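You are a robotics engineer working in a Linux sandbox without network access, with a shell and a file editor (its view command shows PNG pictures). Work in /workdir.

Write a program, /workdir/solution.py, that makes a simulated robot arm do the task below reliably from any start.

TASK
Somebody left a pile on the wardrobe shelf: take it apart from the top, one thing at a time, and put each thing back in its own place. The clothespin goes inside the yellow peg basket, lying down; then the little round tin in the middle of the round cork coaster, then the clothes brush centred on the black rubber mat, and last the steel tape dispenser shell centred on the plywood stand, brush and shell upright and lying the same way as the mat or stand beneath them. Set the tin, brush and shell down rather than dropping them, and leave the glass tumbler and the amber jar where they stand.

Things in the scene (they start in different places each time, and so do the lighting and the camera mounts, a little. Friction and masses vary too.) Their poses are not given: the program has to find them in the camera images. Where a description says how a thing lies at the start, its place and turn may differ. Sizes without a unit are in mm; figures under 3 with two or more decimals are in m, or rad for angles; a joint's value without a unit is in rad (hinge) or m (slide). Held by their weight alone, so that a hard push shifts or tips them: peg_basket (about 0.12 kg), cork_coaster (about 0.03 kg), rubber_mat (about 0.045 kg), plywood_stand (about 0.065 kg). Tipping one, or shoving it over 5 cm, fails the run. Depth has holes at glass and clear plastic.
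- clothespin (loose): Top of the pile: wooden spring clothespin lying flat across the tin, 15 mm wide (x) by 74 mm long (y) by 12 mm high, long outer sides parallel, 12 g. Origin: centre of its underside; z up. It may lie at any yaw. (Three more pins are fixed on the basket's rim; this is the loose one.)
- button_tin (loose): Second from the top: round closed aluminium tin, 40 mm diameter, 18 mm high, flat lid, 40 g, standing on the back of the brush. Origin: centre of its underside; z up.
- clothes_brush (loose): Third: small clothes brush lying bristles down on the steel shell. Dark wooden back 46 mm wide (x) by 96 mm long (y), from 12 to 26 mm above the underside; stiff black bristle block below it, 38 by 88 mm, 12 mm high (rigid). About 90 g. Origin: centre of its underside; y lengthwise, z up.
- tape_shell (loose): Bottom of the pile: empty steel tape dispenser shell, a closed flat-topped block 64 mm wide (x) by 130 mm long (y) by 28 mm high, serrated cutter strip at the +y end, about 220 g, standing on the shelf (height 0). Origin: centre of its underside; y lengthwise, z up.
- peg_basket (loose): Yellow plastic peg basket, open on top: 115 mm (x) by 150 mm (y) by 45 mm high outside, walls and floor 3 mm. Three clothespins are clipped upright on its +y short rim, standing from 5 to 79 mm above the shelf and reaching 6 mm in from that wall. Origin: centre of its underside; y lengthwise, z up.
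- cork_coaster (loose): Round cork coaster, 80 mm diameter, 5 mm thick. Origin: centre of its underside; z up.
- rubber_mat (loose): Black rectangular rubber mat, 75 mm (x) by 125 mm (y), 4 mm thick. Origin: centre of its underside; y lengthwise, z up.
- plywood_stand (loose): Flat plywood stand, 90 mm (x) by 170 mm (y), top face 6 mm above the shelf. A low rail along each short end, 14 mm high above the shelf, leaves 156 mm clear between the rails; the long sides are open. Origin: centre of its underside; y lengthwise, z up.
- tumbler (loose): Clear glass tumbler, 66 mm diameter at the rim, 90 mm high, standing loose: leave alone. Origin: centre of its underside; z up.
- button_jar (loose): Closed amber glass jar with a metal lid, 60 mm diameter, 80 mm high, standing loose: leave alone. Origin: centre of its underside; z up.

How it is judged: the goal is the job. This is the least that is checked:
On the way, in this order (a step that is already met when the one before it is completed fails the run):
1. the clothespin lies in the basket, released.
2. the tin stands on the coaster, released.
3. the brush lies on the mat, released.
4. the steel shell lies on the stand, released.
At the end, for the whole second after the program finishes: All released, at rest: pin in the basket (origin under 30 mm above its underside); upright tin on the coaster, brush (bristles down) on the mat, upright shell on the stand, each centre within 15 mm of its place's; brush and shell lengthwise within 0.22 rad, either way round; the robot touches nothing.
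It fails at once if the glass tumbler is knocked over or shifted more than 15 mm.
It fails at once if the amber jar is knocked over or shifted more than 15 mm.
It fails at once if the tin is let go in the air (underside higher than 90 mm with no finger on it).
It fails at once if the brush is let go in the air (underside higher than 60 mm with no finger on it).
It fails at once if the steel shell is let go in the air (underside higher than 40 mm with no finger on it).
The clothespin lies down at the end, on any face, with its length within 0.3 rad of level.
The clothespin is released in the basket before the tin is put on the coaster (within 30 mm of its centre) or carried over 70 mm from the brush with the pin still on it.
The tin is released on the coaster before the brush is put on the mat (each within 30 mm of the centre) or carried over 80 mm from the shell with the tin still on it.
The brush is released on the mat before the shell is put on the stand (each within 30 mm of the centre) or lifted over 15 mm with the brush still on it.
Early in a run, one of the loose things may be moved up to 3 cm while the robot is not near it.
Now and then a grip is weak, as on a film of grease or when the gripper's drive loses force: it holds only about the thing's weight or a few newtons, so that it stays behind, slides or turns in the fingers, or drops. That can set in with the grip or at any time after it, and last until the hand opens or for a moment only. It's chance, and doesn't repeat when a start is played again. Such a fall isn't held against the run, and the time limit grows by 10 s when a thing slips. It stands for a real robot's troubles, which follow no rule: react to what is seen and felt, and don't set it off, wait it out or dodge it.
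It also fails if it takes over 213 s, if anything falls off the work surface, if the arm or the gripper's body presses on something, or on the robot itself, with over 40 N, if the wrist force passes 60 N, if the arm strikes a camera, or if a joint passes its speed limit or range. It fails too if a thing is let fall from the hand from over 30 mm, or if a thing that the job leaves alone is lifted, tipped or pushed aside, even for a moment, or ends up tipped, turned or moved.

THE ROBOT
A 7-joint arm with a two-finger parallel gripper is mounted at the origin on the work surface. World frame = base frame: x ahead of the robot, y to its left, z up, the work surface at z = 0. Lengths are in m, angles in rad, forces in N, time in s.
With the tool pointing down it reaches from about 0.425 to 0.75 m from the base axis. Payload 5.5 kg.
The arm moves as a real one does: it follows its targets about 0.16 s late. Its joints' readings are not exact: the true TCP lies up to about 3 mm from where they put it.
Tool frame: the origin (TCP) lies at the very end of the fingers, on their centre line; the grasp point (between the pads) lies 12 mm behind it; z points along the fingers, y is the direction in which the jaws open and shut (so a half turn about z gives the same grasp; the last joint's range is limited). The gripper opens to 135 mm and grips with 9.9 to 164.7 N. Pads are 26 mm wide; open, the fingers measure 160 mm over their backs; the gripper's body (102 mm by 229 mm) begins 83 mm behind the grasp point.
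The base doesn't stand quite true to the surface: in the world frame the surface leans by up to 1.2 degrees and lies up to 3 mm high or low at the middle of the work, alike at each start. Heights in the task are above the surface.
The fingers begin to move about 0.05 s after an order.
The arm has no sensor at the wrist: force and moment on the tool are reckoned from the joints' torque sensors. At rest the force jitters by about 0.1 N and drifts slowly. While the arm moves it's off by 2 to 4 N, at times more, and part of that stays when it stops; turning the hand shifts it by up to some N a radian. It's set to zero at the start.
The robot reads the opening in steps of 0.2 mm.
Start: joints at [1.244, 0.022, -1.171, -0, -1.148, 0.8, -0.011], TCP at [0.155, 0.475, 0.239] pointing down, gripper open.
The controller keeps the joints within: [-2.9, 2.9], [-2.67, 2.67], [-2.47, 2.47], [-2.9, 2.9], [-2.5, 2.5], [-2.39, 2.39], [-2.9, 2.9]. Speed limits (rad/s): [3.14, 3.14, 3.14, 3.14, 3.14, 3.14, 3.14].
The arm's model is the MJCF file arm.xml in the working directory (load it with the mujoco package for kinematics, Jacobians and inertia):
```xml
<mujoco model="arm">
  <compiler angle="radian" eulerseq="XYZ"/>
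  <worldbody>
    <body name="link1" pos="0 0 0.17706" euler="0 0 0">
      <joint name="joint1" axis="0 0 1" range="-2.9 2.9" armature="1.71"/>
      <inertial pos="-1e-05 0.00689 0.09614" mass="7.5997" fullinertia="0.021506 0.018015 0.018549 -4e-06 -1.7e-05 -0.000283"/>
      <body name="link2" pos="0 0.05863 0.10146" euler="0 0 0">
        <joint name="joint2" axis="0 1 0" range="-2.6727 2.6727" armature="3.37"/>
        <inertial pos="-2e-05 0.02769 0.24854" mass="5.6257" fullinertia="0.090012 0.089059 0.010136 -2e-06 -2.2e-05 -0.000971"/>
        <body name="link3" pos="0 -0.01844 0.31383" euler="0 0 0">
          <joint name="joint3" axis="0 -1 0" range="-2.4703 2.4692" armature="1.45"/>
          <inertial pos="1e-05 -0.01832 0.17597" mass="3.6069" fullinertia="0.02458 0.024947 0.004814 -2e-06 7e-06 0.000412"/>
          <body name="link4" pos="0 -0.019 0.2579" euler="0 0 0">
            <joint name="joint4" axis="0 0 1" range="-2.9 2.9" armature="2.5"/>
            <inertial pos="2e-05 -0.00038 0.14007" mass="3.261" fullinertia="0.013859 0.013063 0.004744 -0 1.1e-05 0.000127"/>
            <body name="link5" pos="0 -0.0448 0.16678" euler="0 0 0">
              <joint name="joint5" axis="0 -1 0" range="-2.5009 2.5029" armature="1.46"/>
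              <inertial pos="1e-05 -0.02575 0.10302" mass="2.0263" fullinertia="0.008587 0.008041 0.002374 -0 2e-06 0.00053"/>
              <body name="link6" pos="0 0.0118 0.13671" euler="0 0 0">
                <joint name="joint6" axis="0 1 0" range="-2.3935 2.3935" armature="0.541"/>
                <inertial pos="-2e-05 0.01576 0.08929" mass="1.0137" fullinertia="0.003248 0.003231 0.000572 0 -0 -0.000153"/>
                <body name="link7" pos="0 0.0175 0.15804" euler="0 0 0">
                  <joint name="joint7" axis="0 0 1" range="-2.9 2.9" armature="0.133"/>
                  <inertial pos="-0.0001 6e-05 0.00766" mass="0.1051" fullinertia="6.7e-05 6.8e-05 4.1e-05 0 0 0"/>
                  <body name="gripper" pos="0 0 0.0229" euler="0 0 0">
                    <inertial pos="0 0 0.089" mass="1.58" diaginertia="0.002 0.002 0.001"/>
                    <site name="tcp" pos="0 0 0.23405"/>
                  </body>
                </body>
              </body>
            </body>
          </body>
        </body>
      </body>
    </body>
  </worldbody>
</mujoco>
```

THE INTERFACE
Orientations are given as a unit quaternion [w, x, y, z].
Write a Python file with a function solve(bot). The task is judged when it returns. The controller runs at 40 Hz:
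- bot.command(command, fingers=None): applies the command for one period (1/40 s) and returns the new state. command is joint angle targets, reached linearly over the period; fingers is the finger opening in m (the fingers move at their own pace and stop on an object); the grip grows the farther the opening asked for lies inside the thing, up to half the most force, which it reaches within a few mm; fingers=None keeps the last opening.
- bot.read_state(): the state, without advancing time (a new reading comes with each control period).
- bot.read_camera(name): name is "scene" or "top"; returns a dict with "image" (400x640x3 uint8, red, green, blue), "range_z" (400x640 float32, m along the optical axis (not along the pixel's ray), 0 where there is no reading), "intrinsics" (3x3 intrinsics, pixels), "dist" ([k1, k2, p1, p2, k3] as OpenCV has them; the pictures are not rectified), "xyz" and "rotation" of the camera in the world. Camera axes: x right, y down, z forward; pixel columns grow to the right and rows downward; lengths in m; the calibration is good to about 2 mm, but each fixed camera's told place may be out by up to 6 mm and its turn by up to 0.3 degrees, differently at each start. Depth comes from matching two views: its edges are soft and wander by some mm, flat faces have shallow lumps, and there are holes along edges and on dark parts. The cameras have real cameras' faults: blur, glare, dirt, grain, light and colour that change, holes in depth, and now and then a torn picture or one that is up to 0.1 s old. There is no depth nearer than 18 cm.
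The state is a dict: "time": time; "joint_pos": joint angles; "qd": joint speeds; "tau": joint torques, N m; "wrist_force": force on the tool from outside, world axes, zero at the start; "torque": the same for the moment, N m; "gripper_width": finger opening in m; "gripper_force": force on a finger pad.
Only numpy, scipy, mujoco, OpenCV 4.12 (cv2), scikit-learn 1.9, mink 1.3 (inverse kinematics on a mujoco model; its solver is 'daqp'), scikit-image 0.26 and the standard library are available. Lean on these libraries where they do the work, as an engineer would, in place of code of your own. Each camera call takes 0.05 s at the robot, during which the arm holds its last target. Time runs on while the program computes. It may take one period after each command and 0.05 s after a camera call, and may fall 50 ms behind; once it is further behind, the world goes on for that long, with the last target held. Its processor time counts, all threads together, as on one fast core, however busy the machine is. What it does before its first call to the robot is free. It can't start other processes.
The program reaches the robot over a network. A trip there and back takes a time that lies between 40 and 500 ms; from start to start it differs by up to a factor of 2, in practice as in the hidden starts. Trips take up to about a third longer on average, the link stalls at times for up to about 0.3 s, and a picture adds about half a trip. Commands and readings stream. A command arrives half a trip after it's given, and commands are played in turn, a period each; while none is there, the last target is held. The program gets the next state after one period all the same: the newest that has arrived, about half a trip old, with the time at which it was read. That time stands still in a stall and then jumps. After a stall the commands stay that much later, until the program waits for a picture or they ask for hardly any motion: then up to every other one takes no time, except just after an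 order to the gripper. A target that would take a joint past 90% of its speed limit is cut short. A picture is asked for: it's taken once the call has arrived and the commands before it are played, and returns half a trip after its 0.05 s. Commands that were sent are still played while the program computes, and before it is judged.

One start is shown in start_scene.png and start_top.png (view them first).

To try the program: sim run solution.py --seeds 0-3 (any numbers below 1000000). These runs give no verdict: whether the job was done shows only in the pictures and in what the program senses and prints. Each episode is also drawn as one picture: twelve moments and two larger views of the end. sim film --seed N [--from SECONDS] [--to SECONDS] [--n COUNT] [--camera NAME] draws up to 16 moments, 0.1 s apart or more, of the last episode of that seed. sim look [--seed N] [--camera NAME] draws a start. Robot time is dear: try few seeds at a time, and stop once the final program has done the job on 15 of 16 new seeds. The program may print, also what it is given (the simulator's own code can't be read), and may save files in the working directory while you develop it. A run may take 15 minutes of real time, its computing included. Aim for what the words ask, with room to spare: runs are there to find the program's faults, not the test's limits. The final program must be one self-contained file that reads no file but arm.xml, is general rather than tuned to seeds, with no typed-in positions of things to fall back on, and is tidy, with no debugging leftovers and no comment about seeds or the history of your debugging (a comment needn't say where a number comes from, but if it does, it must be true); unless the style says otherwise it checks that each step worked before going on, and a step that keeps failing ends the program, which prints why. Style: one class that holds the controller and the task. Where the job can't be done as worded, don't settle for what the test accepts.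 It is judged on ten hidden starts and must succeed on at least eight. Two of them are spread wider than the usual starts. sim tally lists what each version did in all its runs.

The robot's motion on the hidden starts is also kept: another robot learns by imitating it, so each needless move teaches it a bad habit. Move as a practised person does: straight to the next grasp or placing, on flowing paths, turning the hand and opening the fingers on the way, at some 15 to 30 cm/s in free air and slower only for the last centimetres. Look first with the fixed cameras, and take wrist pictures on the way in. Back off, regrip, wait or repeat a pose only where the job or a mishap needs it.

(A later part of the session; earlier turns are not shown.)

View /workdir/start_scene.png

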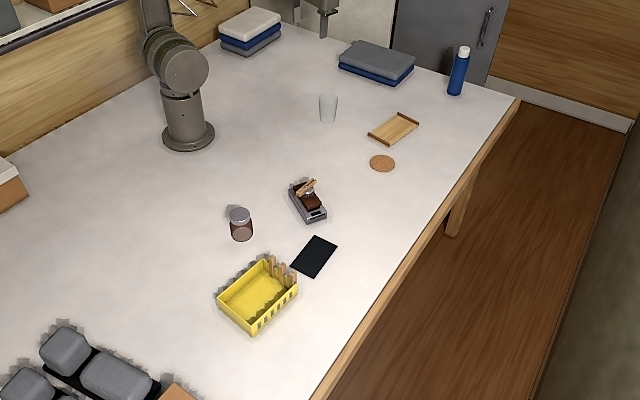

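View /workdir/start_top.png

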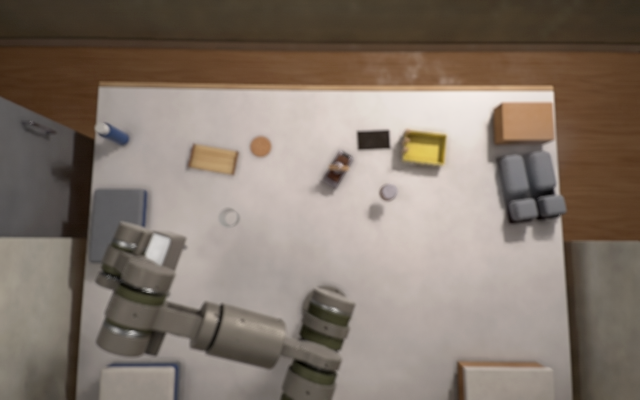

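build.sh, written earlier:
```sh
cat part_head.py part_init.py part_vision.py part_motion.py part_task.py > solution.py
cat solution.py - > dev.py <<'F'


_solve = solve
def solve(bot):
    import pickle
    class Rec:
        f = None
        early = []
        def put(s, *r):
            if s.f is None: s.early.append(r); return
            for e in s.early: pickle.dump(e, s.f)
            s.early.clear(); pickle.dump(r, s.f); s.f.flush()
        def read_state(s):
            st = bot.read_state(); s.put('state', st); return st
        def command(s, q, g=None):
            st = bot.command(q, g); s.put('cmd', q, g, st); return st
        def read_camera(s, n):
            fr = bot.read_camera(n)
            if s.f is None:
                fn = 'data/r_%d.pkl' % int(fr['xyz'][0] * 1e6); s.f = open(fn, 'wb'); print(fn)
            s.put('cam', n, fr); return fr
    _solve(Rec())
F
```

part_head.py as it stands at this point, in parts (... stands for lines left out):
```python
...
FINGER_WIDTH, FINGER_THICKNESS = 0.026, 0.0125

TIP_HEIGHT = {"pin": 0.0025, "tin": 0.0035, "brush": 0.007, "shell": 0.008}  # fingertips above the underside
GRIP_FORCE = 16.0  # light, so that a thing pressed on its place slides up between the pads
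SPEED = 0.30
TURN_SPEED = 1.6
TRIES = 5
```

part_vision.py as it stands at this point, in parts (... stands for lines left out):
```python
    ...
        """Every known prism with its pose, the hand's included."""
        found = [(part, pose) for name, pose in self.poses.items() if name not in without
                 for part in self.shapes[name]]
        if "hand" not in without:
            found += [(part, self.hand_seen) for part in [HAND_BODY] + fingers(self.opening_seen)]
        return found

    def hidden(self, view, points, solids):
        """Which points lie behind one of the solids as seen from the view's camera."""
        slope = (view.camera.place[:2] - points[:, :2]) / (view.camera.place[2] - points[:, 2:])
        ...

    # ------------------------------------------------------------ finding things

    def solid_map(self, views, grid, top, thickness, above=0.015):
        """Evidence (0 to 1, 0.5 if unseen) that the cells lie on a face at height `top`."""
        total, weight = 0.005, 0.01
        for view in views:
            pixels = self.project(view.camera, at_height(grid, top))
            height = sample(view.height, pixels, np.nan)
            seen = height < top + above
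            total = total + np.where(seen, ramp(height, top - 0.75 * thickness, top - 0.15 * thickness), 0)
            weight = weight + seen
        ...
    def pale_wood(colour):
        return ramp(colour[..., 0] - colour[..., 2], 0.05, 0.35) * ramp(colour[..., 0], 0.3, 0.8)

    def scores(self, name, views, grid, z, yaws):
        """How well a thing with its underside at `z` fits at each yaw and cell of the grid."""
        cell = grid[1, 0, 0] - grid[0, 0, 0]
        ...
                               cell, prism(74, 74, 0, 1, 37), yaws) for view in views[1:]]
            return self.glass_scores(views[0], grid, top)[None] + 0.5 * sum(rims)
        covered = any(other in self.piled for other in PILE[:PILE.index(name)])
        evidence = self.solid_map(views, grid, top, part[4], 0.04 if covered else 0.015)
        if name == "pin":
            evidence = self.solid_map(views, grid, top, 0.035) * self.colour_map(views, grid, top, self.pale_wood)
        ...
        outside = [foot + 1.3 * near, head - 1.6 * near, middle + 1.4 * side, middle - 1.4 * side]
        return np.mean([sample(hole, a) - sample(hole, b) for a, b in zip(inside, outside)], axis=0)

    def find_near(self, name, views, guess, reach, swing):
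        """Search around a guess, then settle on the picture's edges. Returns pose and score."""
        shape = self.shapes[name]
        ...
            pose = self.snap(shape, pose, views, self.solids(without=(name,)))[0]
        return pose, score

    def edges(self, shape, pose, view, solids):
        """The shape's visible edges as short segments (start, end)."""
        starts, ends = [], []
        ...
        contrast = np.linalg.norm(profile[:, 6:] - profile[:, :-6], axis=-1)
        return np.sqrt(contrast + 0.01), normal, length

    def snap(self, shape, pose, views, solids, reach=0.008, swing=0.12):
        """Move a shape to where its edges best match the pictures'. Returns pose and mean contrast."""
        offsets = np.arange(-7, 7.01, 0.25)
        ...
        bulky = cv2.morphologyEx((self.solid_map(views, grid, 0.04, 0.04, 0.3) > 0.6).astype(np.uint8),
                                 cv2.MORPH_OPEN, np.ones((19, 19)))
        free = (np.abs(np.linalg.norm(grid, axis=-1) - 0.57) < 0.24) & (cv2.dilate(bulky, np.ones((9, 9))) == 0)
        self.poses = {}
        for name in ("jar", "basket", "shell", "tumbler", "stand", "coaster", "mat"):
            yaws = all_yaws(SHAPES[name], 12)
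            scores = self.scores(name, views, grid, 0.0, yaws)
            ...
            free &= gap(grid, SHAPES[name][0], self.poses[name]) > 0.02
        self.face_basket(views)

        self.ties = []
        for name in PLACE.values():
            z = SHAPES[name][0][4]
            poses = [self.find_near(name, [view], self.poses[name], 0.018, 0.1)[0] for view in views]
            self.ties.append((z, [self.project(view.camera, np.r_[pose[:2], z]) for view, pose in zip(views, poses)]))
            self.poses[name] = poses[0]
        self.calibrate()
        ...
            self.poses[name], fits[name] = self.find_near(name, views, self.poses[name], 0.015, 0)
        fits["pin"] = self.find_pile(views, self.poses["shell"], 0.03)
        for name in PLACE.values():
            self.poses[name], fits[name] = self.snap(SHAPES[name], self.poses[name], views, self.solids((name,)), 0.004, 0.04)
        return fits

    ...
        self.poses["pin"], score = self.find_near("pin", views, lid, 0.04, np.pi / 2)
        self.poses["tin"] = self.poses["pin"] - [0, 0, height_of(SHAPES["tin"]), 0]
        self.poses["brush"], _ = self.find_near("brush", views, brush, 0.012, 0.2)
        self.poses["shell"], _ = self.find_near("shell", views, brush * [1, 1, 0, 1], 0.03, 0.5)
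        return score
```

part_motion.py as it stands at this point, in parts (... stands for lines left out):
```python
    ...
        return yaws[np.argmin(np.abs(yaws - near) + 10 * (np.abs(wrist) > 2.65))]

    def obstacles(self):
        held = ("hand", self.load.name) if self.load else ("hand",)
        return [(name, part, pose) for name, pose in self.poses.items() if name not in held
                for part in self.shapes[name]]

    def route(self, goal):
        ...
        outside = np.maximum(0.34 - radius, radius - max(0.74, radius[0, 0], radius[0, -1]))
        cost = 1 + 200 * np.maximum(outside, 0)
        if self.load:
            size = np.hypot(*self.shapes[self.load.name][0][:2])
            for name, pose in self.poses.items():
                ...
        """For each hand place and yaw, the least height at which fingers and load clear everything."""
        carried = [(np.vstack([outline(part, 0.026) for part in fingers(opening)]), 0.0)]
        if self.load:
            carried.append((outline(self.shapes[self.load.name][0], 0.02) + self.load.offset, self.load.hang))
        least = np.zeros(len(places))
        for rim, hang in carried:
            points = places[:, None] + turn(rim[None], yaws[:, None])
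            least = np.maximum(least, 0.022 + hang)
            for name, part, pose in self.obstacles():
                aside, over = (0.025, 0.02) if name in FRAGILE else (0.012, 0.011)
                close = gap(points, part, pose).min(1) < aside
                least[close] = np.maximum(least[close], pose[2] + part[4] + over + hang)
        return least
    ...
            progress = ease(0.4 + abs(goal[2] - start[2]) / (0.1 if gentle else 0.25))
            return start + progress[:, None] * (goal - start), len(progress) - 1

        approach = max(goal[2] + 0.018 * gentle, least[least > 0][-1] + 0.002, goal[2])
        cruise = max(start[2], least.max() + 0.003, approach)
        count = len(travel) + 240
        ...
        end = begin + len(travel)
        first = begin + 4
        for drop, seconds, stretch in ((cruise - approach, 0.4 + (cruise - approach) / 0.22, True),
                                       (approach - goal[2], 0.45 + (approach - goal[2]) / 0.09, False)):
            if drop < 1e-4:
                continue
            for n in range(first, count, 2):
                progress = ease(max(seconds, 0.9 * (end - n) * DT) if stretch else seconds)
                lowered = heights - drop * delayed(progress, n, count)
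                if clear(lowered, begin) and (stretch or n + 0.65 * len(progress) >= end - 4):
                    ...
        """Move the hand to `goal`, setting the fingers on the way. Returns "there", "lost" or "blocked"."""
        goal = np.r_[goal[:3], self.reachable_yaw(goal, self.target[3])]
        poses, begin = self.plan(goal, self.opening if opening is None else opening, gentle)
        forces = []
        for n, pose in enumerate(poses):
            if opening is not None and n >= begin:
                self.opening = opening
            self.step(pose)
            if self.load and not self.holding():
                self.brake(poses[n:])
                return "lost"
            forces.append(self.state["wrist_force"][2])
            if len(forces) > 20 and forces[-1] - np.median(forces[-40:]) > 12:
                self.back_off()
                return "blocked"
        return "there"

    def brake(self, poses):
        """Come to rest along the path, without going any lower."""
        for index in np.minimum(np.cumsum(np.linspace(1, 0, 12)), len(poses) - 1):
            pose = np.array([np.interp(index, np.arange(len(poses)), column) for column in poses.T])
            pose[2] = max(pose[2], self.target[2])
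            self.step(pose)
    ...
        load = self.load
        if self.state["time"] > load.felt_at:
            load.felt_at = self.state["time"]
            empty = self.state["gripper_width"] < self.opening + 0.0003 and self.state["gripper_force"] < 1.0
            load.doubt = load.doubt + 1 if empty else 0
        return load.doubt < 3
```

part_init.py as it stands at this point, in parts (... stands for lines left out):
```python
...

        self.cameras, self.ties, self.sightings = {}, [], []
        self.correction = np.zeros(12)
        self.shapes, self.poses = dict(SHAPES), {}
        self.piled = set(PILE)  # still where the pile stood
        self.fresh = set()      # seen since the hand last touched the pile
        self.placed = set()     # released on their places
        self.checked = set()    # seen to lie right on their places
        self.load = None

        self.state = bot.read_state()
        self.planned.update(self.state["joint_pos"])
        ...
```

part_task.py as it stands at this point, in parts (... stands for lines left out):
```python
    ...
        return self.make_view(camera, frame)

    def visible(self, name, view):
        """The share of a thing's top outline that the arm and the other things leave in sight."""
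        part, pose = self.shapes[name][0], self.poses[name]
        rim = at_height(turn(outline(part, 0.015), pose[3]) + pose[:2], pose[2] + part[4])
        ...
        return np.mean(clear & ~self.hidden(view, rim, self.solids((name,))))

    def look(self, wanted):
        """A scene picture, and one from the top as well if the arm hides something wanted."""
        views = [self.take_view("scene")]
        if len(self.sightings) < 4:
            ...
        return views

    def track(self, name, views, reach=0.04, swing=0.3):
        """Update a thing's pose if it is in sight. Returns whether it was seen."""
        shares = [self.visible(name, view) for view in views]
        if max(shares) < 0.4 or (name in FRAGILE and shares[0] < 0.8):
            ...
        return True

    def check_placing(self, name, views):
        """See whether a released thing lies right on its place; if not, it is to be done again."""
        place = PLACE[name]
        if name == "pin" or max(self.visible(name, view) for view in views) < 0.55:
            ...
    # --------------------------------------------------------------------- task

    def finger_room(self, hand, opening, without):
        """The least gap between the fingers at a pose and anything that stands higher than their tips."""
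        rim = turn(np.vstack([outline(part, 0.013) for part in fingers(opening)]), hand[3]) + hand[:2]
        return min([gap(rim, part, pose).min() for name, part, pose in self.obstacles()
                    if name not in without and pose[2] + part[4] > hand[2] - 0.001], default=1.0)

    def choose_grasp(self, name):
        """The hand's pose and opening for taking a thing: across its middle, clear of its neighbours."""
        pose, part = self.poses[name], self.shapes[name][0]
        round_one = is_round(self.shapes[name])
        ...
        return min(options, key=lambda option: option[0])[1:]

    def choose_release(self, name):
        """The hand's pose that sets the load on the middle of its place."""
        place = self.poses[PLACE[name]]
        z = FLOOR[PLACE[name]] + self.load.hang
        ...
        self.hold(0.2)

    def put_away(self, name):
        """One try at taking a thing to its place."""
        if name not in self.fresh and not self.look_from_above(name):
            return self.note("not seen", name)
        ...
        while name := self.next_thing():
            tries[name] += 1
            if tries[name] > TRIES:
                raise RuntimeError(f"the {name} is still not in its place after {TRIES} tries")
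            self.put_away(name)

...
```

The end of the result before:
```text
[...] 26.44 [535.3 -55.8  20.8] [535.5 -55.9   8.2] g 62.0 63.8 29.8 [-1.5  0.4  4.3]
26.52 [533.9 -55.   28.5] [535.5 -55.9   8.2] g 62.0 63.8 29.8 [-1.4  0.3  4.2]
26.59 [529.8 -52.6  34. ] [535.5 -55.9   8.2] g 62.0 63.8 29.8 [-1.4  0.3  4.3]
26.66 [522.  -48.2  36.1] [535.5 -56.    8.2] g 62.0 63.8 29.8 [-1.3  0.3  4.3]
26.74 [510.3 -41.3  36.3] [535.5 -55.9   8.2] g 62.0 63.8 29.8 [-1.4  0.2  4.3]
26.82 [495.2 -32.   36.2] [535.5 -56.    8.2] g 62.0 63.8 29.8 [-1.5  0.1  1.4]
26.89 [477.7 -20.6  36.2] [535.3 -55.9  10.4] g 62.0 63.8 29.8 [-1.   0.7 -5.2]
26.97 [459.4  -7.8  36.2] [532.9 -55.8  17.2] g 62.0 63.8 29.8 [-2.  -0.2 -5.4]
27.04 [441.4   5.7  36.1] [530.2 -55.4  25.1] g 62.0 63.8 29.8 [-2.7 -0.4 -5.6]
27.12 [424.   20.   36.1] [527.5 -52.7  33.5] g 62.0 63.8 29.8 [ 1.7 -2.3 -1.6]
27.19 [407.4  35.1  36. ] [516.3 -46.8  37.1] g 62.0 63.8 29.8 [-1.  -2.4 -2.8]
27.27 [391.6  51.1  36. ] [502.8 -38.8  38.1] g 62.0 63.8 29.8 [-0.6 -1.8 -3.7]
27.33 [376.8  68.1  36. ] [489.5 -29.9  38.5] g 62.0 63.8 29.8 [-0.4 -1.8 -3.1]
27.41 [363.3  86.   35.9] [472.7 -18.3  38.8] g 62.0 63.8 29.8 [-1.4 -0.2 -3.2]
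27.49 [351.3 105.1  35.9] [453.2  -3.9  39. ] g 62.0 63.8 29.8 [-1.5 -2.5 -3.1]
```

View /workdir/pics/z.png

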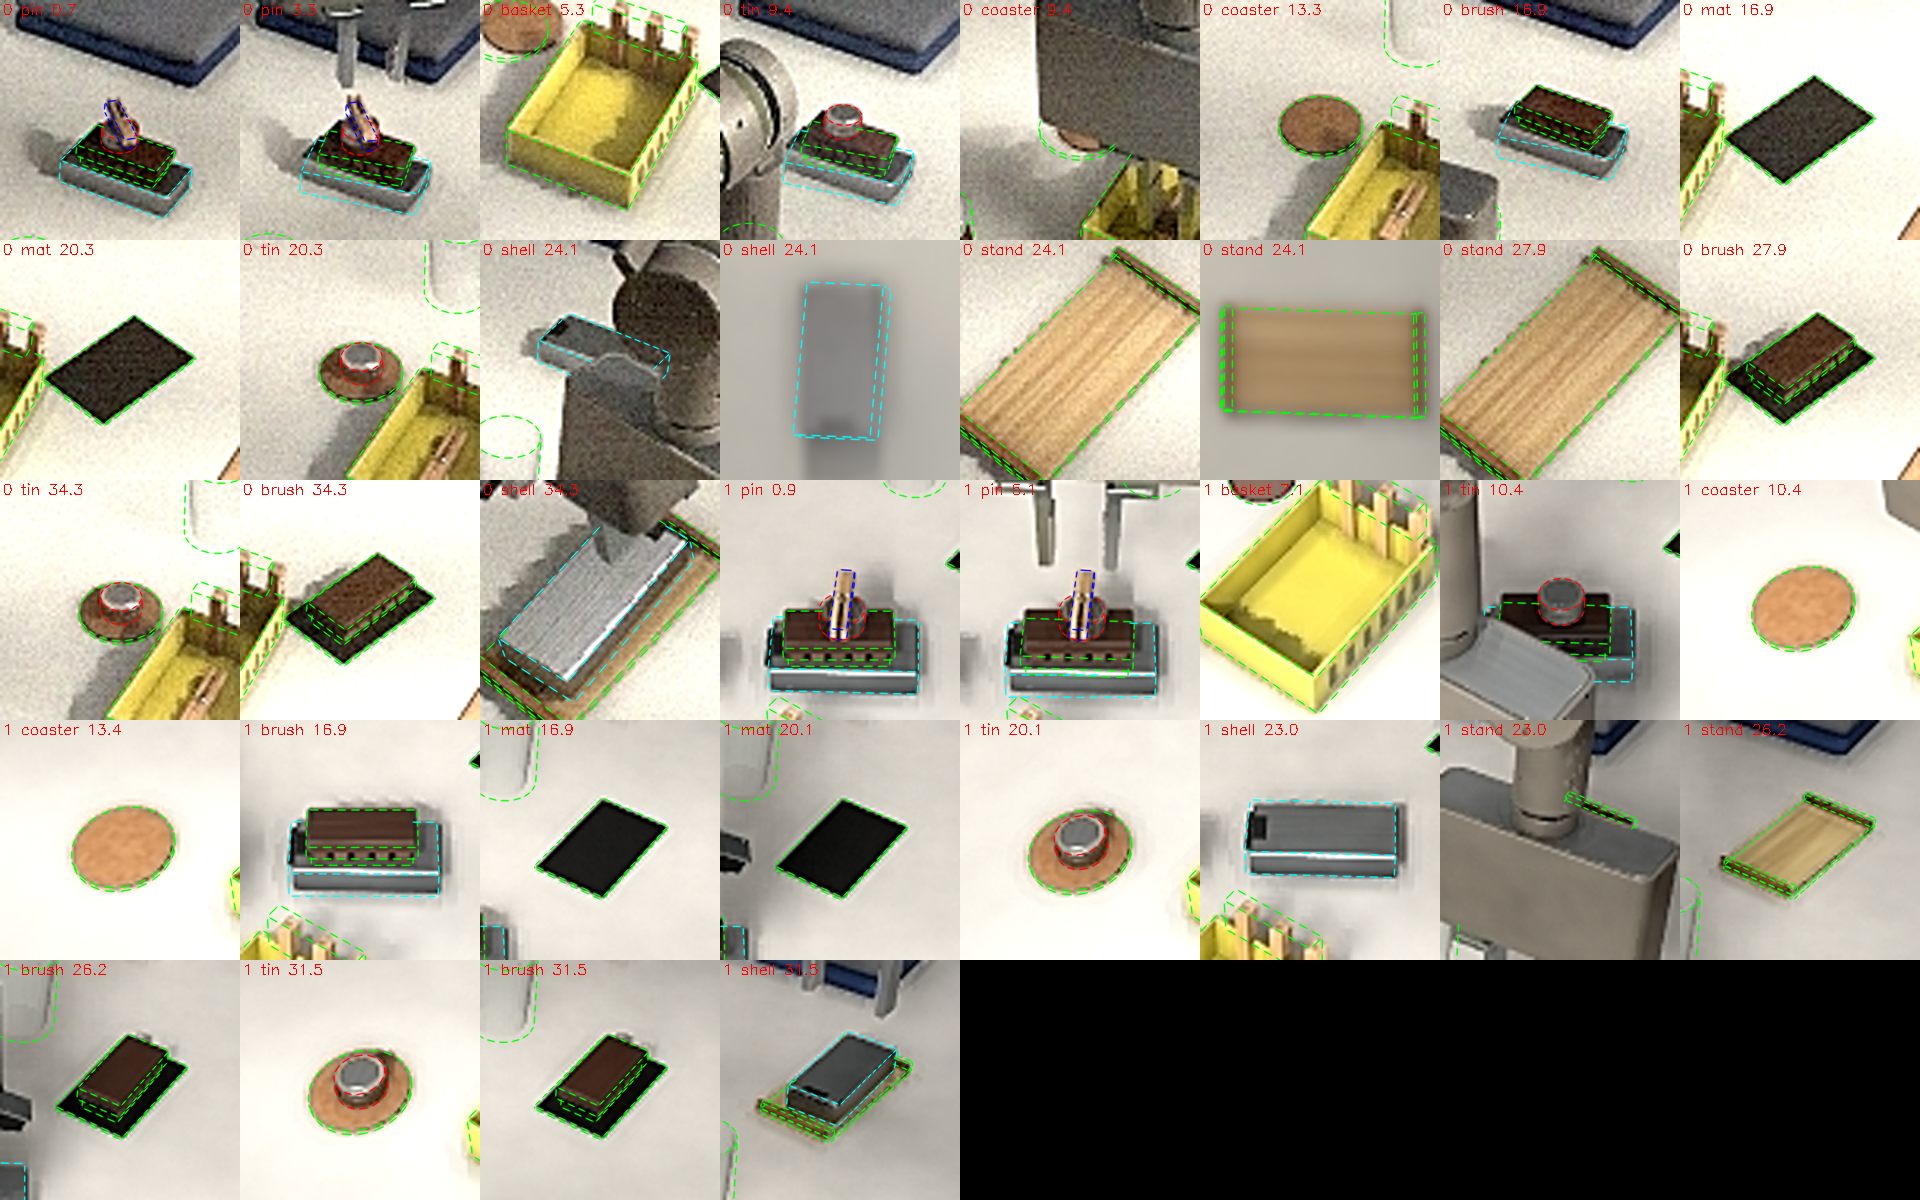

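```bash
cd /workdir; python - <<'E'
def rep(s,a,b,n=1):
    assert s.count(a)>=1,a
    return s.replace(a,b)
s=open('part_head.py').read()
s=rep(s,'''PILE = (''','''BASKET_SHELL = [prism(115, 150, 0, 3), prism(3, 150, 0, 45, x=56), prism(3, 150, 0, 45, x=-56),
                prism(115, 3, 0, 45, y=73.5), prism(115, 3, 0, 45, y=-73.5), prism(85, 15, 5, 79, y=73.5)]
PILE = (''')
s=rep(s,'''GRIP_FORCE = 16.0  # light, so that a thing pressed on its place slides up between the pads
''','''FIRM_SQUEEZE = 0.0012  # opening asked for inside the thing: about 50 N, for carrying
LIGHT_SQUEEZE = 0.00035  # about 15 N: a thing that meets its place early slides up between the pads
PIN_DROP = 0.010  # keeps the fingertips above a pin that has slipped out into the basket
''')
open('part_head.py','w').write(s)

s=open('part_vision.py').read()
s=rep(s,'''        if "hand" not in without:''','''        if any(name in PILE and name in self.poses and self.in_basket(self.poses[name]) for name in without):
            found = [(part, pose) for part, pose in found if part is not SHAPES["basket"][0]]
        if "hand" not in without:''')
s=rep(s,'''    def hidden(''','''    def in_basket(self, pose):
        return "basket" in self.poses and gap(pose[:2], SHAPES["basket"][0], self.poses["basket"]) < -0.006

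    def hidden(''')
s=rep(s,"top, thickness, above=0.015):","top, thickness, above=0.015, walls=False):")
s=rep(s,'''            pixels = self.project(view.camera, at_height(grid, top))
            height = sample(view.height, pixels, np.nan)
            seen = height < top + above''','''            # Seen obliquely, the upper part of the near wall counts too; sampling lower re-centres it.
            pixels = self.project(view.camera, at_height(grid, top - 0.22 * thickness * walls))
            height = sample(view.height, pixels, np.nan)
            seen = height < top + above''')
s=rep(s,"0.04 if covered else 0.015)","0.04 if covered else 0.015, walls=True)")
s=rep(s,'''        evidence = self.solid_map(views, grid, top, part[4], 0.04 if covered else 0.015, walls=True)
        if name == "pin":
            evidence = self.solid_map(views, grid, top, 0.035) * self.colour_map(views, grid, top, self.pale_wood)
''','''        if name != "pin":
            evidence = self.solid_map(views, grid, top, part[4], 0.04 if covered else 0.015, walls=True)
        elif z > 0.06:
            evidence = self.solid_map(views, grid, top, 0.035) * self.colour_map(views, grid, top, self.pale_wood)
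        else:
            alike = [(SHAPES[other][0], self.poses[other]) for other in ("stand", "coaster", "jar")]
            alike += [(part, self.poses["stand"]) for part in SHAPES["stand"][1:]]
            alike += [(BASKET_SHELL[-1], self.poses["basket"])]
            colour = self.colour_map(views, grid, top - 0.003, self.pin_wood, alike, top + 0.02)
            evidence = 0.6 * colour + 0.6 * self.solid_map(views, grid, top, 0.012, 0.02)
''')
s=rep(s,'''    def scores(''','''    @classmethod
    def pin_wood(cls, colour):
        return cls.pale_wood(colour) * (1 - cls.yellow(colour))

    def scores(''')
a=s.index("    def find_near("); b=s.index("    def edges(")
s=s[:a]+'''    def find_near(self, name, views, guess, reach, swing, known=False):
        """Search around a guess, then settle on the pictures' edges. Returns pose and score.

        A `known` guess is an earlier measurement, which stands unless another pose fits better."""
        shape = SHAPES[name]
        cell = 0.002 if name in ("pin", "tin") else 0.003
        grid = grid_around(guess, reach + np.hypot(*shape[0][:2]) + 0.012, cell)
        yaws = guess[3] + (np.zeros(1) if is_round(shape) else np.linspace(-swing, swing, 2 * round(swing / 0.1) + 1))
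        scores = self.scores(name, views, grid, guess[2], yaws)
        away = np.linalg.norm(grid - guess[:2], axis=-1)
        pose, score = best_of(np.where(away <= reach, scores - 0.03 * away / reach, -1), grid, yaws, guess[2])
        if name in FRAGILE:
            return pose, score
        solids = self.solids(without=(name,))
        pose, strength = self.snap(shape, pose, views, solids)
        if known and np.linalg.norm(pose[:2] - guess[:2]) < 0.016:
            kept, kept_strength = self.snap(shape, guess, views, solids, 0.003, 0.06)
            if kept_strength > 0.96 * strength:
                pose = kept
        return pose, score

'''+s[b:]
s=rep(s,"reach=0.008, swing=0.12","reach=0.008, swing=0.16")
s=rep(s,'''            poses = [self.find_near(name, [view], self.poses[name], 0.018, 0.1)[0] for view in views]
''','''            poses, scores = zip(*(self.find_near(name, [view], self.poses[name], 0.018, 0.1) for view in views))
            fits[name] = max(scores)
''')
s=rep(s,'''        self.ties = []
''','''        self.ties, fits = [], {}
''')
s=rep(s,'''        fits = {}
''','')
s=rep(s,'''self.poses[name], fits[name] = self.snap(''','''self.poses[name], _ = self.snap(''')
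s=rep(s,'''        self.poses["shell"], _ = self.find_near("shell", views, brush * [1, 1, 0, 1], 0.03, 0.5)
        return score
''','''        self.poses["shell"], _ = self.find_near("shell", views, brush * [1, 1, 0, 1], 0.03, 0.5)
        self.poses["tin"], _ = self.snap(SHAPES["tin"], self.poses["tin"], views, self.solids(("tin",)))
        return score

    def support(self, points, without):
        """The height of whatever is known to lie under each point."""
        level = np.zeros(points.shape[:-1])
        for name, part, pose in self.obstacles():
            if name != without:
                level = np.maximum(level, np.where(gap(points, part, pose) < 0, pose[2] + part[4], 0))
        return level

    def unexplained(self, view):
        """The view without the heights that known things and the fingers account for."""
        camera = view.camera
        height = view.height.copy()
        rows, columns = np.nonzero((height > 0.008) & (height < 0.125))
        z = height[rows, columns]
        flat = cv2.undistortPoints(np.c_[columns, rows].astype(float)[:, None], camera.matrix, camera.dist)[:, 0]
        rays = at_height(flat, 1.0) @ camera.turn.T
        points = camera.place[:2] + rays[:, :2] * ((z - camera.place[2]) / rays[:, 2])[:, None]
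        known = np.zeros(len(z), bool)
        for _, part, pose in self.obstacles():
            if pose[2] + part[4] > 0.01:
                known |= (gap(points, part, pose) < 0.007) & (z < pose[2] + part[4] + 0.006)
        height[rows[known], columns[known]] = np.nan
        height[self.cover(view, [(part, self.hand_seen) for part in fingers(self.opening_seen)]) > 0] = np.nan
        return SimpleNamespace(**{**vars(view), "height": height})

    def search(self, name, views, near):
        """Find a thing that may lie anywhere around `near`, on the shelf or on something else."""
        self.poses.pop(name, None)
        shape, thickness = SHAPES[name], height_of(SHAPES[name])
        stripped = [self.unexplained(view) for view in views]
        grid = grid_around(near, 0.3, 0.004)
        under = self.support(grid, name)
        highest = cv2.dilate(under, np.ones((int(shape[0][1] / 0.002) | 1,) * 2))
        allowed = np.abs(np.linalg.norm(grid, axis=-1) - 0.53) < 0.28
        away = np.linalg.norm(grid - near[:2], axis=-1)
        yaws = all_yaws(shape, 12)
        levels = {0.003, 0.015} | {round(z, 3) for z in np.unique(under) if 0.02 < z < 0.075}
        options = []
        for z in levels:
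            possible = allowed & (under < z + 0.008) & (highest > z - 0.008)
            if possible.any():
                scores = self.scores(name, stripped, grid, z, yaws) - 0.4 * away
                options.append(best_of(np.where(possible, scores, -1), grid, yaws, z))
        guess, _ = max(options, key=lambda option: option[1])

        # Its height: that of what it lies on, unless the depth shows it to be propped up.
        middle = turn(grid_around((0, 0), 1, 0.25) * np.minimum(0.45 * shape[0][:2], 0.012), guess[3]) + guess[:2]
        tops = np.concatenate([sample(view.height, self.project(view.camera, at_height(middle, guess[2] + thickness)),
                                      np.nan).ravel() for view in views])
        tops = tops[tops < guess[2] + thickness + 0.03]
        floor = np.median(self.support(middle, name))
        above = np.median(tops) - thickness - floor if len(tops) > 20 else guess[2] - floor
        self.propped = above > 0.006
        guess[2] = floor + (above if self.propped else 0)
        pose, score = self.find_near(name, stripped, guess, 0.015, 0.3)
        self.note("search", name, pose, score, above)
        if score > 0.2:
            self.poses[name] = pose
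        return score > 0.2
''')
s=s.replace("self.shapes[","SHAPES[")
open('part_vision.py','w').write(s)

s=open('part_init.py').read()
s=rep(s,"        self.shapes, self.poses = dict(SHAPES), {}\n","        self.poses = {}\n")
s=rep(s,"        self.load = None\n","""        self.unseen = dict.fromkeys(FRAGILE, 1)  # looks since each was last in sight
        self.propped = False    # the thing last searched for does not lie flat
        self.load = None
""")
open('part_init.py','w').write(s)

s=open('part_motion.py').read()
s=rep(s,'''        held = ("hand", self.load.name) if self.load else ("hand",)
        return [(name, part, pose) for name, pose in self.poses.items() if name not in held
                for part in self.shapes[name]]''','''        """Name, prism and pose of every known part that is not in the hand."""
        return [(name, part, pose) for name, pose in self.poses.items() if not (self.load and name == self.load.name)
                for part in (BASKET_SHELL if name == "basket" else SHAPES[name])]''')
s=rep(s,'''0.02) + self.load.offset, self.load.hang))
        least = np.zeros(len(places))''','''0.02) + self.load.offset,
                            self.load.hang + self.load.droop))
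        least = np.zeros(len(places))
        flight = 0.015 + 0.006 * ramp(np.linalg.norm(places - places[-1], axis=1), 0.05, 0.1)''')
s=rep(s,"0.022 + hang)","flight + hang)")
s=rep(s,'''                aside, over = (0.025, 0.02) if name in FRAGILE else (0.012, 0.011)
''','''                aside, over = 0.012, 0.010
                if name in FRAGILE:
                    aside, over = 0.022 if self.unseen[name] < 2 else 0.045, 0.02
''')
s=rep(s,"goal[2] + 0.018 * gentle, least[least > 0][-1] + 0.002, goal[2])","goal[2] + 0.010 * gentle, least[least > 0][-1] + 0.001)")
s=rep(s,"0.9 * (end - n) * DT)","(end - n) * DT - 0.2)")
s=rep(s,"(approach - goal[2]) / 0.09, False)","(approach - goal[2]) / 0.08, False)")
a=s.index("        forces = []"); b=s.index("    def brake")
s=s[:a]+'''        forces = []
        for n, pose in enumerate(poses):
            landing = self.load is not None and len(poses) - n < 30
            if landing and self.state["gripper_force"] > 0.1:
                self.opening = self.state["gripper_width"] - LIGHT_SQUEEZE
            elif opening is not None and n >= begin:
                self.opening = opening
            self.step(pose)
            if self.load and not self.holding():
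                self.brake(poses[n:])
                return "lost"
            forces.append(self.state["wrist_force"][2])
            if len(forces) > 20 and forces[-1] - np.median(forces[-40:]) > (30 if landing else 15):
                self.back_off()
                return "blocked"
        return "there"

'''+s[b:]
s=rep(s,'''self.state["gripper_width"] < self.opening + 0.0003 and self.state["gripper_force"] < 1.0''','''self.state["gripper_width"] < self.opening + 0.0003 and self.state["gripper_force"] < 0.1''')
s=s.replace("self.shapes[","SHAPES[")
open('part_motion.py','w').write(s)
E
sed -i 's/J.shapes/S.SHAPES/' dv.py fake.py; sed -i 's/doubt=0,/doubt=0,droop=0,/' fake.py
cat > part_task.py <<'E'
    # ----------------------------------------------------------------- watching

    def take_view(self, camera):
        frame = self.bot.read_camera(camera)
        self.state = self.bot.read_state()
        self.hand_seen, self.opening_seen = self.hand_pose(), self.state["gripper_width"]
        return self.make_view(camera, frame)

    def visible(self, name, view):
        """The share of a thing's top outline that the arm and the other things leave in sight."""
        part, pose = SHAPES[name][0], self.poses[name]
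        rim = at_height(turn(outline(part, 0.015), pose[3]) + pose[:2], pose[2] + part[4])
        clear = sample(view.arm, self.project(view.camera, rim)[:, None], 1.0)[:, 0] < 0.5
        return np.mean(clear & ~self.hidden(view, rim, self.solids((name,))))

    def look(self, wanted=(), both=False):
        """A scene picture, and one from the top as well if the arm hides something wanted."""
        views = [self.take_view("scene")]
        if len(self.sightings) < 4:
            self.sight_hand(views[0])
        if both or any(self.visible(name, views[0]) < 0.6 for name in wanted):
            views.append(self.take_view("top"))
        for name in FRAGILE:
            self.unseen[name] = 0 if self.track(name, views) else self.unseen[name] + 1
        return views

    def track(self, name, views, reach=0.04):
        """Update a thing's pose if it is in sight. Returns whether it was seen."""
        shares = [self.visible(name, view) for view in views]
        if max(shares) < 0.5 or (name in FRAGILE and shares[0] < 0.8):
            name in FRAGILE or self.note("hidden", name, np.array(shares))
            return False
        pose, score = self.find_near(name, views, self.poses[name], reach, 0.4, known=True)
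        if name in PILE or np.abs(pose - self.poses[name])[:2].max() > (0.009 if name in FRAGILE else 0.002) or score < 0.4:
            self.note("track", name, np.array(shares), score, np.round((pose - self.poses[name]) * 1000, 1))
        if score < (0.6 if name in FRAGILE else 0.15 if name == "pin" else 0.25):
            return False
        self.poses[name] = pose
        return True

    def lies_right(self, name, tolerance=0.009):
        pose, place = self.poses[name], self.poses[PLACE[name]]
        if name == "pin":
            return self.in_basket(pose) and pose[2] < 0.015
        error = pose - place
        askew = 0.0 if name == "tin" else abs(half_turn_wrap(error[3]))
        self.note("check", name, np.hypot(*error[:2]) * 1000, askew)
        return np.hypot(*error[:2]) < tolerance and askew < 14 * tolerance and error[2] < 0.009

    def check_placing(self, name, views):
        """See whether a released thing lies right on its place; if not, it is to be done again."""
        if max(self.visible(name, view) for view in views) < 0.6:
            return
        found = self.track(name, views, 0.025)
        if found:
            self.track(PLACE[name], views)
        if found and self.lies_right(name, 0.013 if name in self.checked else 0.009):
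            self.checked.add(name)
            return
        print(f"The {name} does not lie right on the {PLACE[name]}.")
        self.placed.discard(name)
        self.checked.discard(name)
        if found:
            self.fresh.add(name)
        else:
            self.missing[name] = self.poses.pop(name)

    def clear_of(self, name, hand):
        """The hand's pose raised just enough for the scene camera to see a thing beneath it."""
        pose = self.poses[name]
        top = pose[2] + height_of(SHAPES[name])
        rim = at_height(turn(outline(SHAPES[name][0], 0.015), pose[3]) + pose[:2], top)
        for rise in np.arange(0.05, 0.16, 0.015):
            hand = np.r_[hand[:2], top + rise, hand[3]]
            if not self.hidden(SimpleNamespace(camera=self.cameras["scene"]), rim + [0, 0, 0.015], [(HAND_BODY, hand)]).any():
                break
        return hand

    def look_from_above(self, name):
        """Stop above a thing on the way in and look again. Returns whether it was seen."""
        hand, opening = self.choose_grasp(name)
        self.move(self.clear_of(name, hand), opening, gentle=False)
        self.hold(0.25)
        views = self.look()
        before = self.poses[name]
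        if not self.track(name, views):
            return False
        if name in self.piled and np.linalg.norm((self.poses[name] - before)[:2]) > 0.012:
            for lower in PILE[PILE.index(name) + 1:]:
                self.poses[lower][:2] += (self.poses[name] - before)[:2]
        return True

    def recover(self, name):
        """Lift the hand out of the way and find a thing that is not where it was thought to be."""
        near = self.missing.pop(name)
        self.move(np.r_[self.target[:2], max(self.target[2], 0.16), self.target[3]], gentle=False)
        for attempt in range(3):
            self.hold(0.3)
            views = self.look(both=True)
            for other in PLACE.values():
                self.track(other, views)
            if self.search(name, views, near):
                break
            if attempt == 2:
                if name == "pin" and self.in_basket(near):
                    return self.placed.add(name)
                raise RuntimeError(f"the {name} cannot be found")
            # Towards the far side of the scene camera, where the arm hides nothing.
            bearing = min(np.arctan2(near[1], near[0]) + 0.6 * (attempt + 1), 1.25)
            self.move(np.r_[turn(np.array([0.42, 0.0]), bearing), 0.2, self.target[3] + 0.6], gentle=False)
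        self.fresh.add(name)
        if not self.propped and self.lies_right(name):
            self.placed.add(name)
            self.piled.discard(name)

    # --------------------------------------------------------------------- task

    def finger_room(self, hand, opening, without):
        """The least gap between the fingers at a pose and anything that stands higher than their tips."""
        rim = turn(np.vstack([outline(part, 0.009) for part in fingers(opening)]), hand[3]) + hand[:2]
        return min([gap(rim, part, pose).min() for name, part, pose in self.obstacles()
                    if name != without and pose[2] + part[4] > hand[2] - 0.0015], default=1.0)

    def grasp_options(self, name):
        """Hand poses and openings for a thing with their costs, the plainest first."""
        pose, part = self.poses[name], SHAPES[name][0]
        if name == "tin":
            ways = [(self.target[3] + change, 0.0) for change in np.array([0, 1, -1, 2, -2, 3, -3, 4, -4, 5, -5, 6]) * np.pi / 12]
        else:
            ways = [(pose[3], share * part[1]) for share in (0, 0.25, -0.25, 0.5, -0.5, 0.75, -0.75)]
        for lift in np.array([0, 0.2, 0.4, 0.6]) * (part[4] - TIP_HEIGHT[name]):
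            for spare in (0.013, 0.009, 0.005):
                for yaw, slide in ways:
                    hand = np.r_[pose[:2] + turn(np.array([0, slide]), yaw), pose[2] + TIP_HEIGHT[name] + lift, yaw]
                    hand[3] = self.reachable_yaw(hand, self.target[3])
                    yield 80 * lift + 25 * abs(slide) + 60 * (0.013 - spare), hand, 2 * (part[0] + spare)

    def choose_grasp(self, name):
        """The hand's pose and opening for taking a thing: across its middle, clear of its neighbours."""
        best = (np.inf,)
        for cost, hand, opening in self.grasp_options(name):
            if cost < best[0]:
                cost += 400 * max(0.006 - self.finger_room(hand, opening, name), 0)
                if cost < best[0]:
                    best = cost, hand, opening
        if self.finger_room(*best[1:], name) < 0:
            raise RuntimeError(f"there is no room for the fingers around the {name}")
        return best[1:]

    def choose_release(self, name):
        """The hand's pose that sets the load on the middle of its place."""
        place = self.poses[PLACE[name]]
        z = FLOOR[PLACE[name]] + self.load.hang + (PIN_DROP if name == "pin" else 0)
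        if name == "tin":
            hands = [np.r_[place[:2], z, self.target[3] + change] for change in np.linspace(-1.5, 1.5, 13)]
            return min(hands, key=lambda hand: 100 * max(0.015 - self.finger_room(hand, 0.052, name), 0)
                       + 0.1 * abs(self.reachable_yaw(hand, self.target[3]) - self.target[3]))
        centre = place[:2] + turn(np.array([0, -0.003 if name == "pin" else 0]), place[3])
        yaw = self.reachable_yaw(place, self.target[3])
        return np.r_[centre - turn(self.load.offset, yaw), z, yaw]

    def grip(self, name):
        """Close on a thing, using the moment to look at its place and at the last thing put away.

        Returns whether it is held."""
        width = 2 * SHAPES[name][0][0]
        narrowest = height_of(SHAPES[name]) if name == "pin" else width
        self.opening = narrowest - 0.002
        self.hold(0.3)
        unchecked = [other for other in PILE[1:] if other in self.placed - self.checked]
        views = self.look([PLACE[name]] + unchecked)
        self.track(PLACE[name], views)
        for other in unchecked:
            self.check_placing(other, views)
        for _ in range(20):
            self.step(self.target)
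            felt = self.state["gripper_width"]
            if self.opening + 0.0005 < felt < width + 0.002:
                break
        else:
            return False
        self.note("grip", name, felt, self.state["gripper_force"])
        self.opening = felt - FIRM_SQUEEZE
        hand = self.hand_pose()
        offset = turn(self.poses[name][:2] - hand[:2], -hand[3]) * [0, name != "tin"]
        self.load = SimpleNamespace(name=name, offset=offset, hang=hand[2] - self.poses[name][2],
                                    droop=0.02 * self.propped, doubt=0, felt_at=0.0)
        return True

    def let_go(self):
        self.load, self.propped = None, False
        self.opening = max(self.opening, self.state["gripper_width"]) + 0.012
        self.hold(0.2)

    def give_up_try(self, name, near, why):
        print(f"The {name} {why}; looking for it again.")
        self.let_go()
        self.poses.pop(name)
        self.missing[name] = near

    def put_away(self, name):
        """One try at taking a thing to its place."""
        if name not in self.fresh and not self.look_from_above(name):
            return self.give_up_try(name, self.poses[name], "is not where it was")
        hand, opening = self.choose_grasp(name)
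        self.fresh.clear()
        if self.move(hand, opening) != "there":
            return self.give_up_try(name, hand, "could not be reached")
        self.hold(0.1)
        if not self.grip(name):
            return self.give_up_try(name, hand, "is not between the fingers")
        if self.next_thing() != name:
            return self.let_go()

        hand = self.choose_release(name)
        outcome = self.move(hand)
        if outcome == "lost":
            return self.give_up_try(name, self.load.lost_at, "slipped out of the fingers")
        self.hold(0.2)
        self.poses[name] = np.r_[hand[:2] + turn(self.load.offset, hand[3]), FLOOR[PLACE[name]], hand[3]]
        self.let_go()
        self.piled.discard(name)
        self.placed.add(name)
        self.note("released", name, outcome, self.state["wrist_force"])
        following = self.next_thing()
        if following in self.poses:
            views = self.look([following])
            if self.track(following, views):
                self.fresh.add(following)
            self.track(PLACE[following], views)

    def finish(self, last):
        """Lift the hand away and check the things on their places."""
        self.move(self.clear_of(last, self.target), gentle=False)
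        self.hold(0.2)
        views = self.look([name for name in PILE[1:] if name not in self.checked and name != last])
        for name in PILE[1:]:
            self.check_placing(name, views)

    def next_thing(self):
        return next((name for name in PILE if name not in self.placed), None)

    def run(self):
        for _ in range(3):
            fits = self.survey([self.take_view("scene"), self.take_view("top")])
            unclear = [name for name, fit in fits.items() if fit < (0.1 if name == "pin" else 0.25)]
            if not unclear:
                break
        else:
            raise RuntimeError("not found on the shelf: " + ", ".join(unclear))
        self.note({k: round(float(v), 2) for k, v in fits.items()})
        tries = dict.fromkeys(PILE, 0)
        while name := self.next_thing():
            if name in self.missing:
                self.recover(name)
            else:
                tries[name] += 1
                if tries[name] > TRIES:
                    raise RuntimeError(f"the {name} is still not in its place after {TRIES} tries")
                self.put_away(name)
            if not self.next_thing():
                self.finish(name)
        print("Done: everything is in its place.")


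def solve(bot):
    try:
        PileJob(bot).run()
    except RuntimeError as reason:
        print("Stopped:", reason)
E
python - <<'E'
s=open('part_init.py').read()
s=s.replace("        self.unseen","        self.missing = {}       # things to search for, with where they were last known\n        self.unseen")
open('part_init.py','w').write(s)
s=open('part_motion.py').read()
s=s.replace('''                self.brake(poses[n:])''','''                self.load.lost_at = self.hand_pose()
                self.brake(poses[n:])''')
open('part_motion.py','w').write(s)
E
sh build.sh; export OPENBLAS_NUM_THREADS=1; python fake.py | head -4; python rp.py 0,1
```

```text
0 23.4 plan s 0.016 qd [0.875 0.849 0.799 0.005 0.401 0.391 1.677] q7 2.41 acc 1.14 err [-0.055  0.042  0.008]
1 19.0 plan s 0.014 qd [0.742 0.717 0.691 0.007 0.325 0.314 1.529] q7 2.24 acc 1.15 err [-0.037 -0.028  0.013]
2 21.1 plan s 0.015 qd [0.617 0.64  0.639 0.006 0.282 0.29  0.859] q7 2.45 acc 1.14 err [0.05  0.004 0.035]
3 20.0 plan s 0.014 qd [0.723 0.828 0.909 0.006 0.348 0.458 2.014] q7 2.05 acc 1.14 err [-0.092 -0.001  0.003]
seed 0
  0.66 {'basket': 0.72, 'coaster': 0.79, 'mat': 0.87, 'stand': 0.81, 'tumbler': 1.1, 'jar': 0.78, 'pin': 0.18}
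  3.30 hand 0.43 [ 1.75 -1.25]
  3.30 track pin [1.] 0.2344 [  0.5   0.    0.  -10. ]
  5.28 hand 0.4535 [0.  1.5]
  5.38 grip pin 0.0143 57.7483
  8.72 released pin there [-4.318  0.202  0.497]
  9.45 hand 0.4941 [-1.   -0.25]
  9.45 track tin [1.] 0.4918 [ 1. -2.  0.  0.]
  9.45 hidden coaster [0.312]
 13.35 hand 0.456 [0.25 0.25]
 13.35 track coaster [1.] 0.7448 [ 8.7 13.7  0.   0. ]
 13.43 grip tin 0.039 46.2874
 16.35 released tin there [-11.406   4.738  34.402]
 16.89 track brush [1.] 0.5567 [  0.3   1.5   0.  -40. ]
 20.34 track tin [1.] 0.6728 [0. 1. 0. 0.]
 20.34 check tin 1.0 0.0
 20.37 grip brush 0.0457 70.3889
 23.27 released brush there [-1.673  0.957 -0.683]
 24.09 track shell [0.423 1.   ] 0.6969 [ 0. -1.  0. 10.]
 27.88 track brush [1.] 0.5337 [ 1.5 -2.   0.  10. ]
 27.88 track mat [0.885] 0.2964 [-0.5  1.   0.   0. ]
 27.88 check brush 3.6056 0.01
 27.91 grip shell 0.064 81.396
 32.70 released shell there [ -1.529 -16.033  -1.278]
 34.27 track tin [1.] 0.7233 [0. 0. 0. 0.]
 34.27 track coaster [1.] 0.3836 [0. 0. 0. 0.]
 34.27 check tin 1.0 0.0
 34.27 track brush [1.] 0.6102 [ 0.  -0.5  0.   0. ]
 34.27 track mat [0.885] 0.3032 [0. 0. 0. 0.]
 34.27 check brush 4.0311 0.01
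 34.27 track shell [0.808] 0.5901 [-4.2  0.5  0.  68. ]
 34.27 track stand [0.676] 0.111 [0. 0. 0. 0.]
 34.27 check shell 4.2297 0.068
Done: everything is in its place.
seed 1
  0.90 {'basket': 0.61, 'coaster': 0.83, 'mat': 0.89, 'stand': 0.8, 'tumbler': 0.97, 'jar': 0.74, 'pin': 0.33}
  5.07 hand 0.4454 [-1. -1.]
  5.07 track pin [0.917] 0.2788 [-0.1  0.2  0.   0. ]
  7.08 hand 0.4356 [0. 0.]
  7.08 track basket [1.] 0.4959 [ -9.4 -18.3   0.    6. ]
  7.14 grip pin 0.0146 62.6687
  9.42 released pin there [1.172 2.19  1.291]
 10.45 hand 0.4074 [0. 0.]
 10.45 track tin [1.] 0.6038 [0. 0. 0. 0.]
 13.43 hand 0.4257 [0. 0.]
 13.45 grip tin 0.039 45.2992
 16.23 released tin there [-0.738  1.94   0.535]
 16.86 track brush [1.] 0.6115 [-1.   1.5  0.  50. ]
 20.12 track tin [1.] 0.7326 [1.5 1.  0.  0. ]
 20.12 check tin 1.8028 0.0
 20.13 grip brush 0.0457 70.4263
 22.43 released brush there [1.339 1.778 0.139]
 23.04 track shell [1.] 0.5544 [-2.5 -1.5  0.   0. ]
 23.04 hidden stand [0.088]
 26.17 track stand [1.] 0.6139 [-0.5 -2.5  0.   0. ]
 26.17 track brush [1.] 0.7146 [ 1.9 -1.7  0.  32. ]
 26.17 track mat [0.885] 0.3385 [0.  0.4 0.  0. ]
 26.17 check brush 2.832 0.032
 26.18 grip shell 0.0638 30.2804
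 29.96 released shell there [ 1.596  1.114 -1.632]
 31.53 track tin [1.] 0.637 [0. 0. 0. 0.]
 31.53 check tin 1.8028 0.0
 31.53 track brush [1.] 0.6421 [0. 0. 0. 0.]
 31.53 track mat [0.885] 0.3999 [0. 0. 0. 0.]
 31.53 check brush 2.832 0.032
 31.53 track shell [1.] 0.4956 [ 3.8 -1.   0.  40. ]
 31.53 track stand [0.647] 0.132 [-25.7 -20.4   0.  308. ]
 31.53 check shell 3.9294 0.04
Done: everything is in its place.
```

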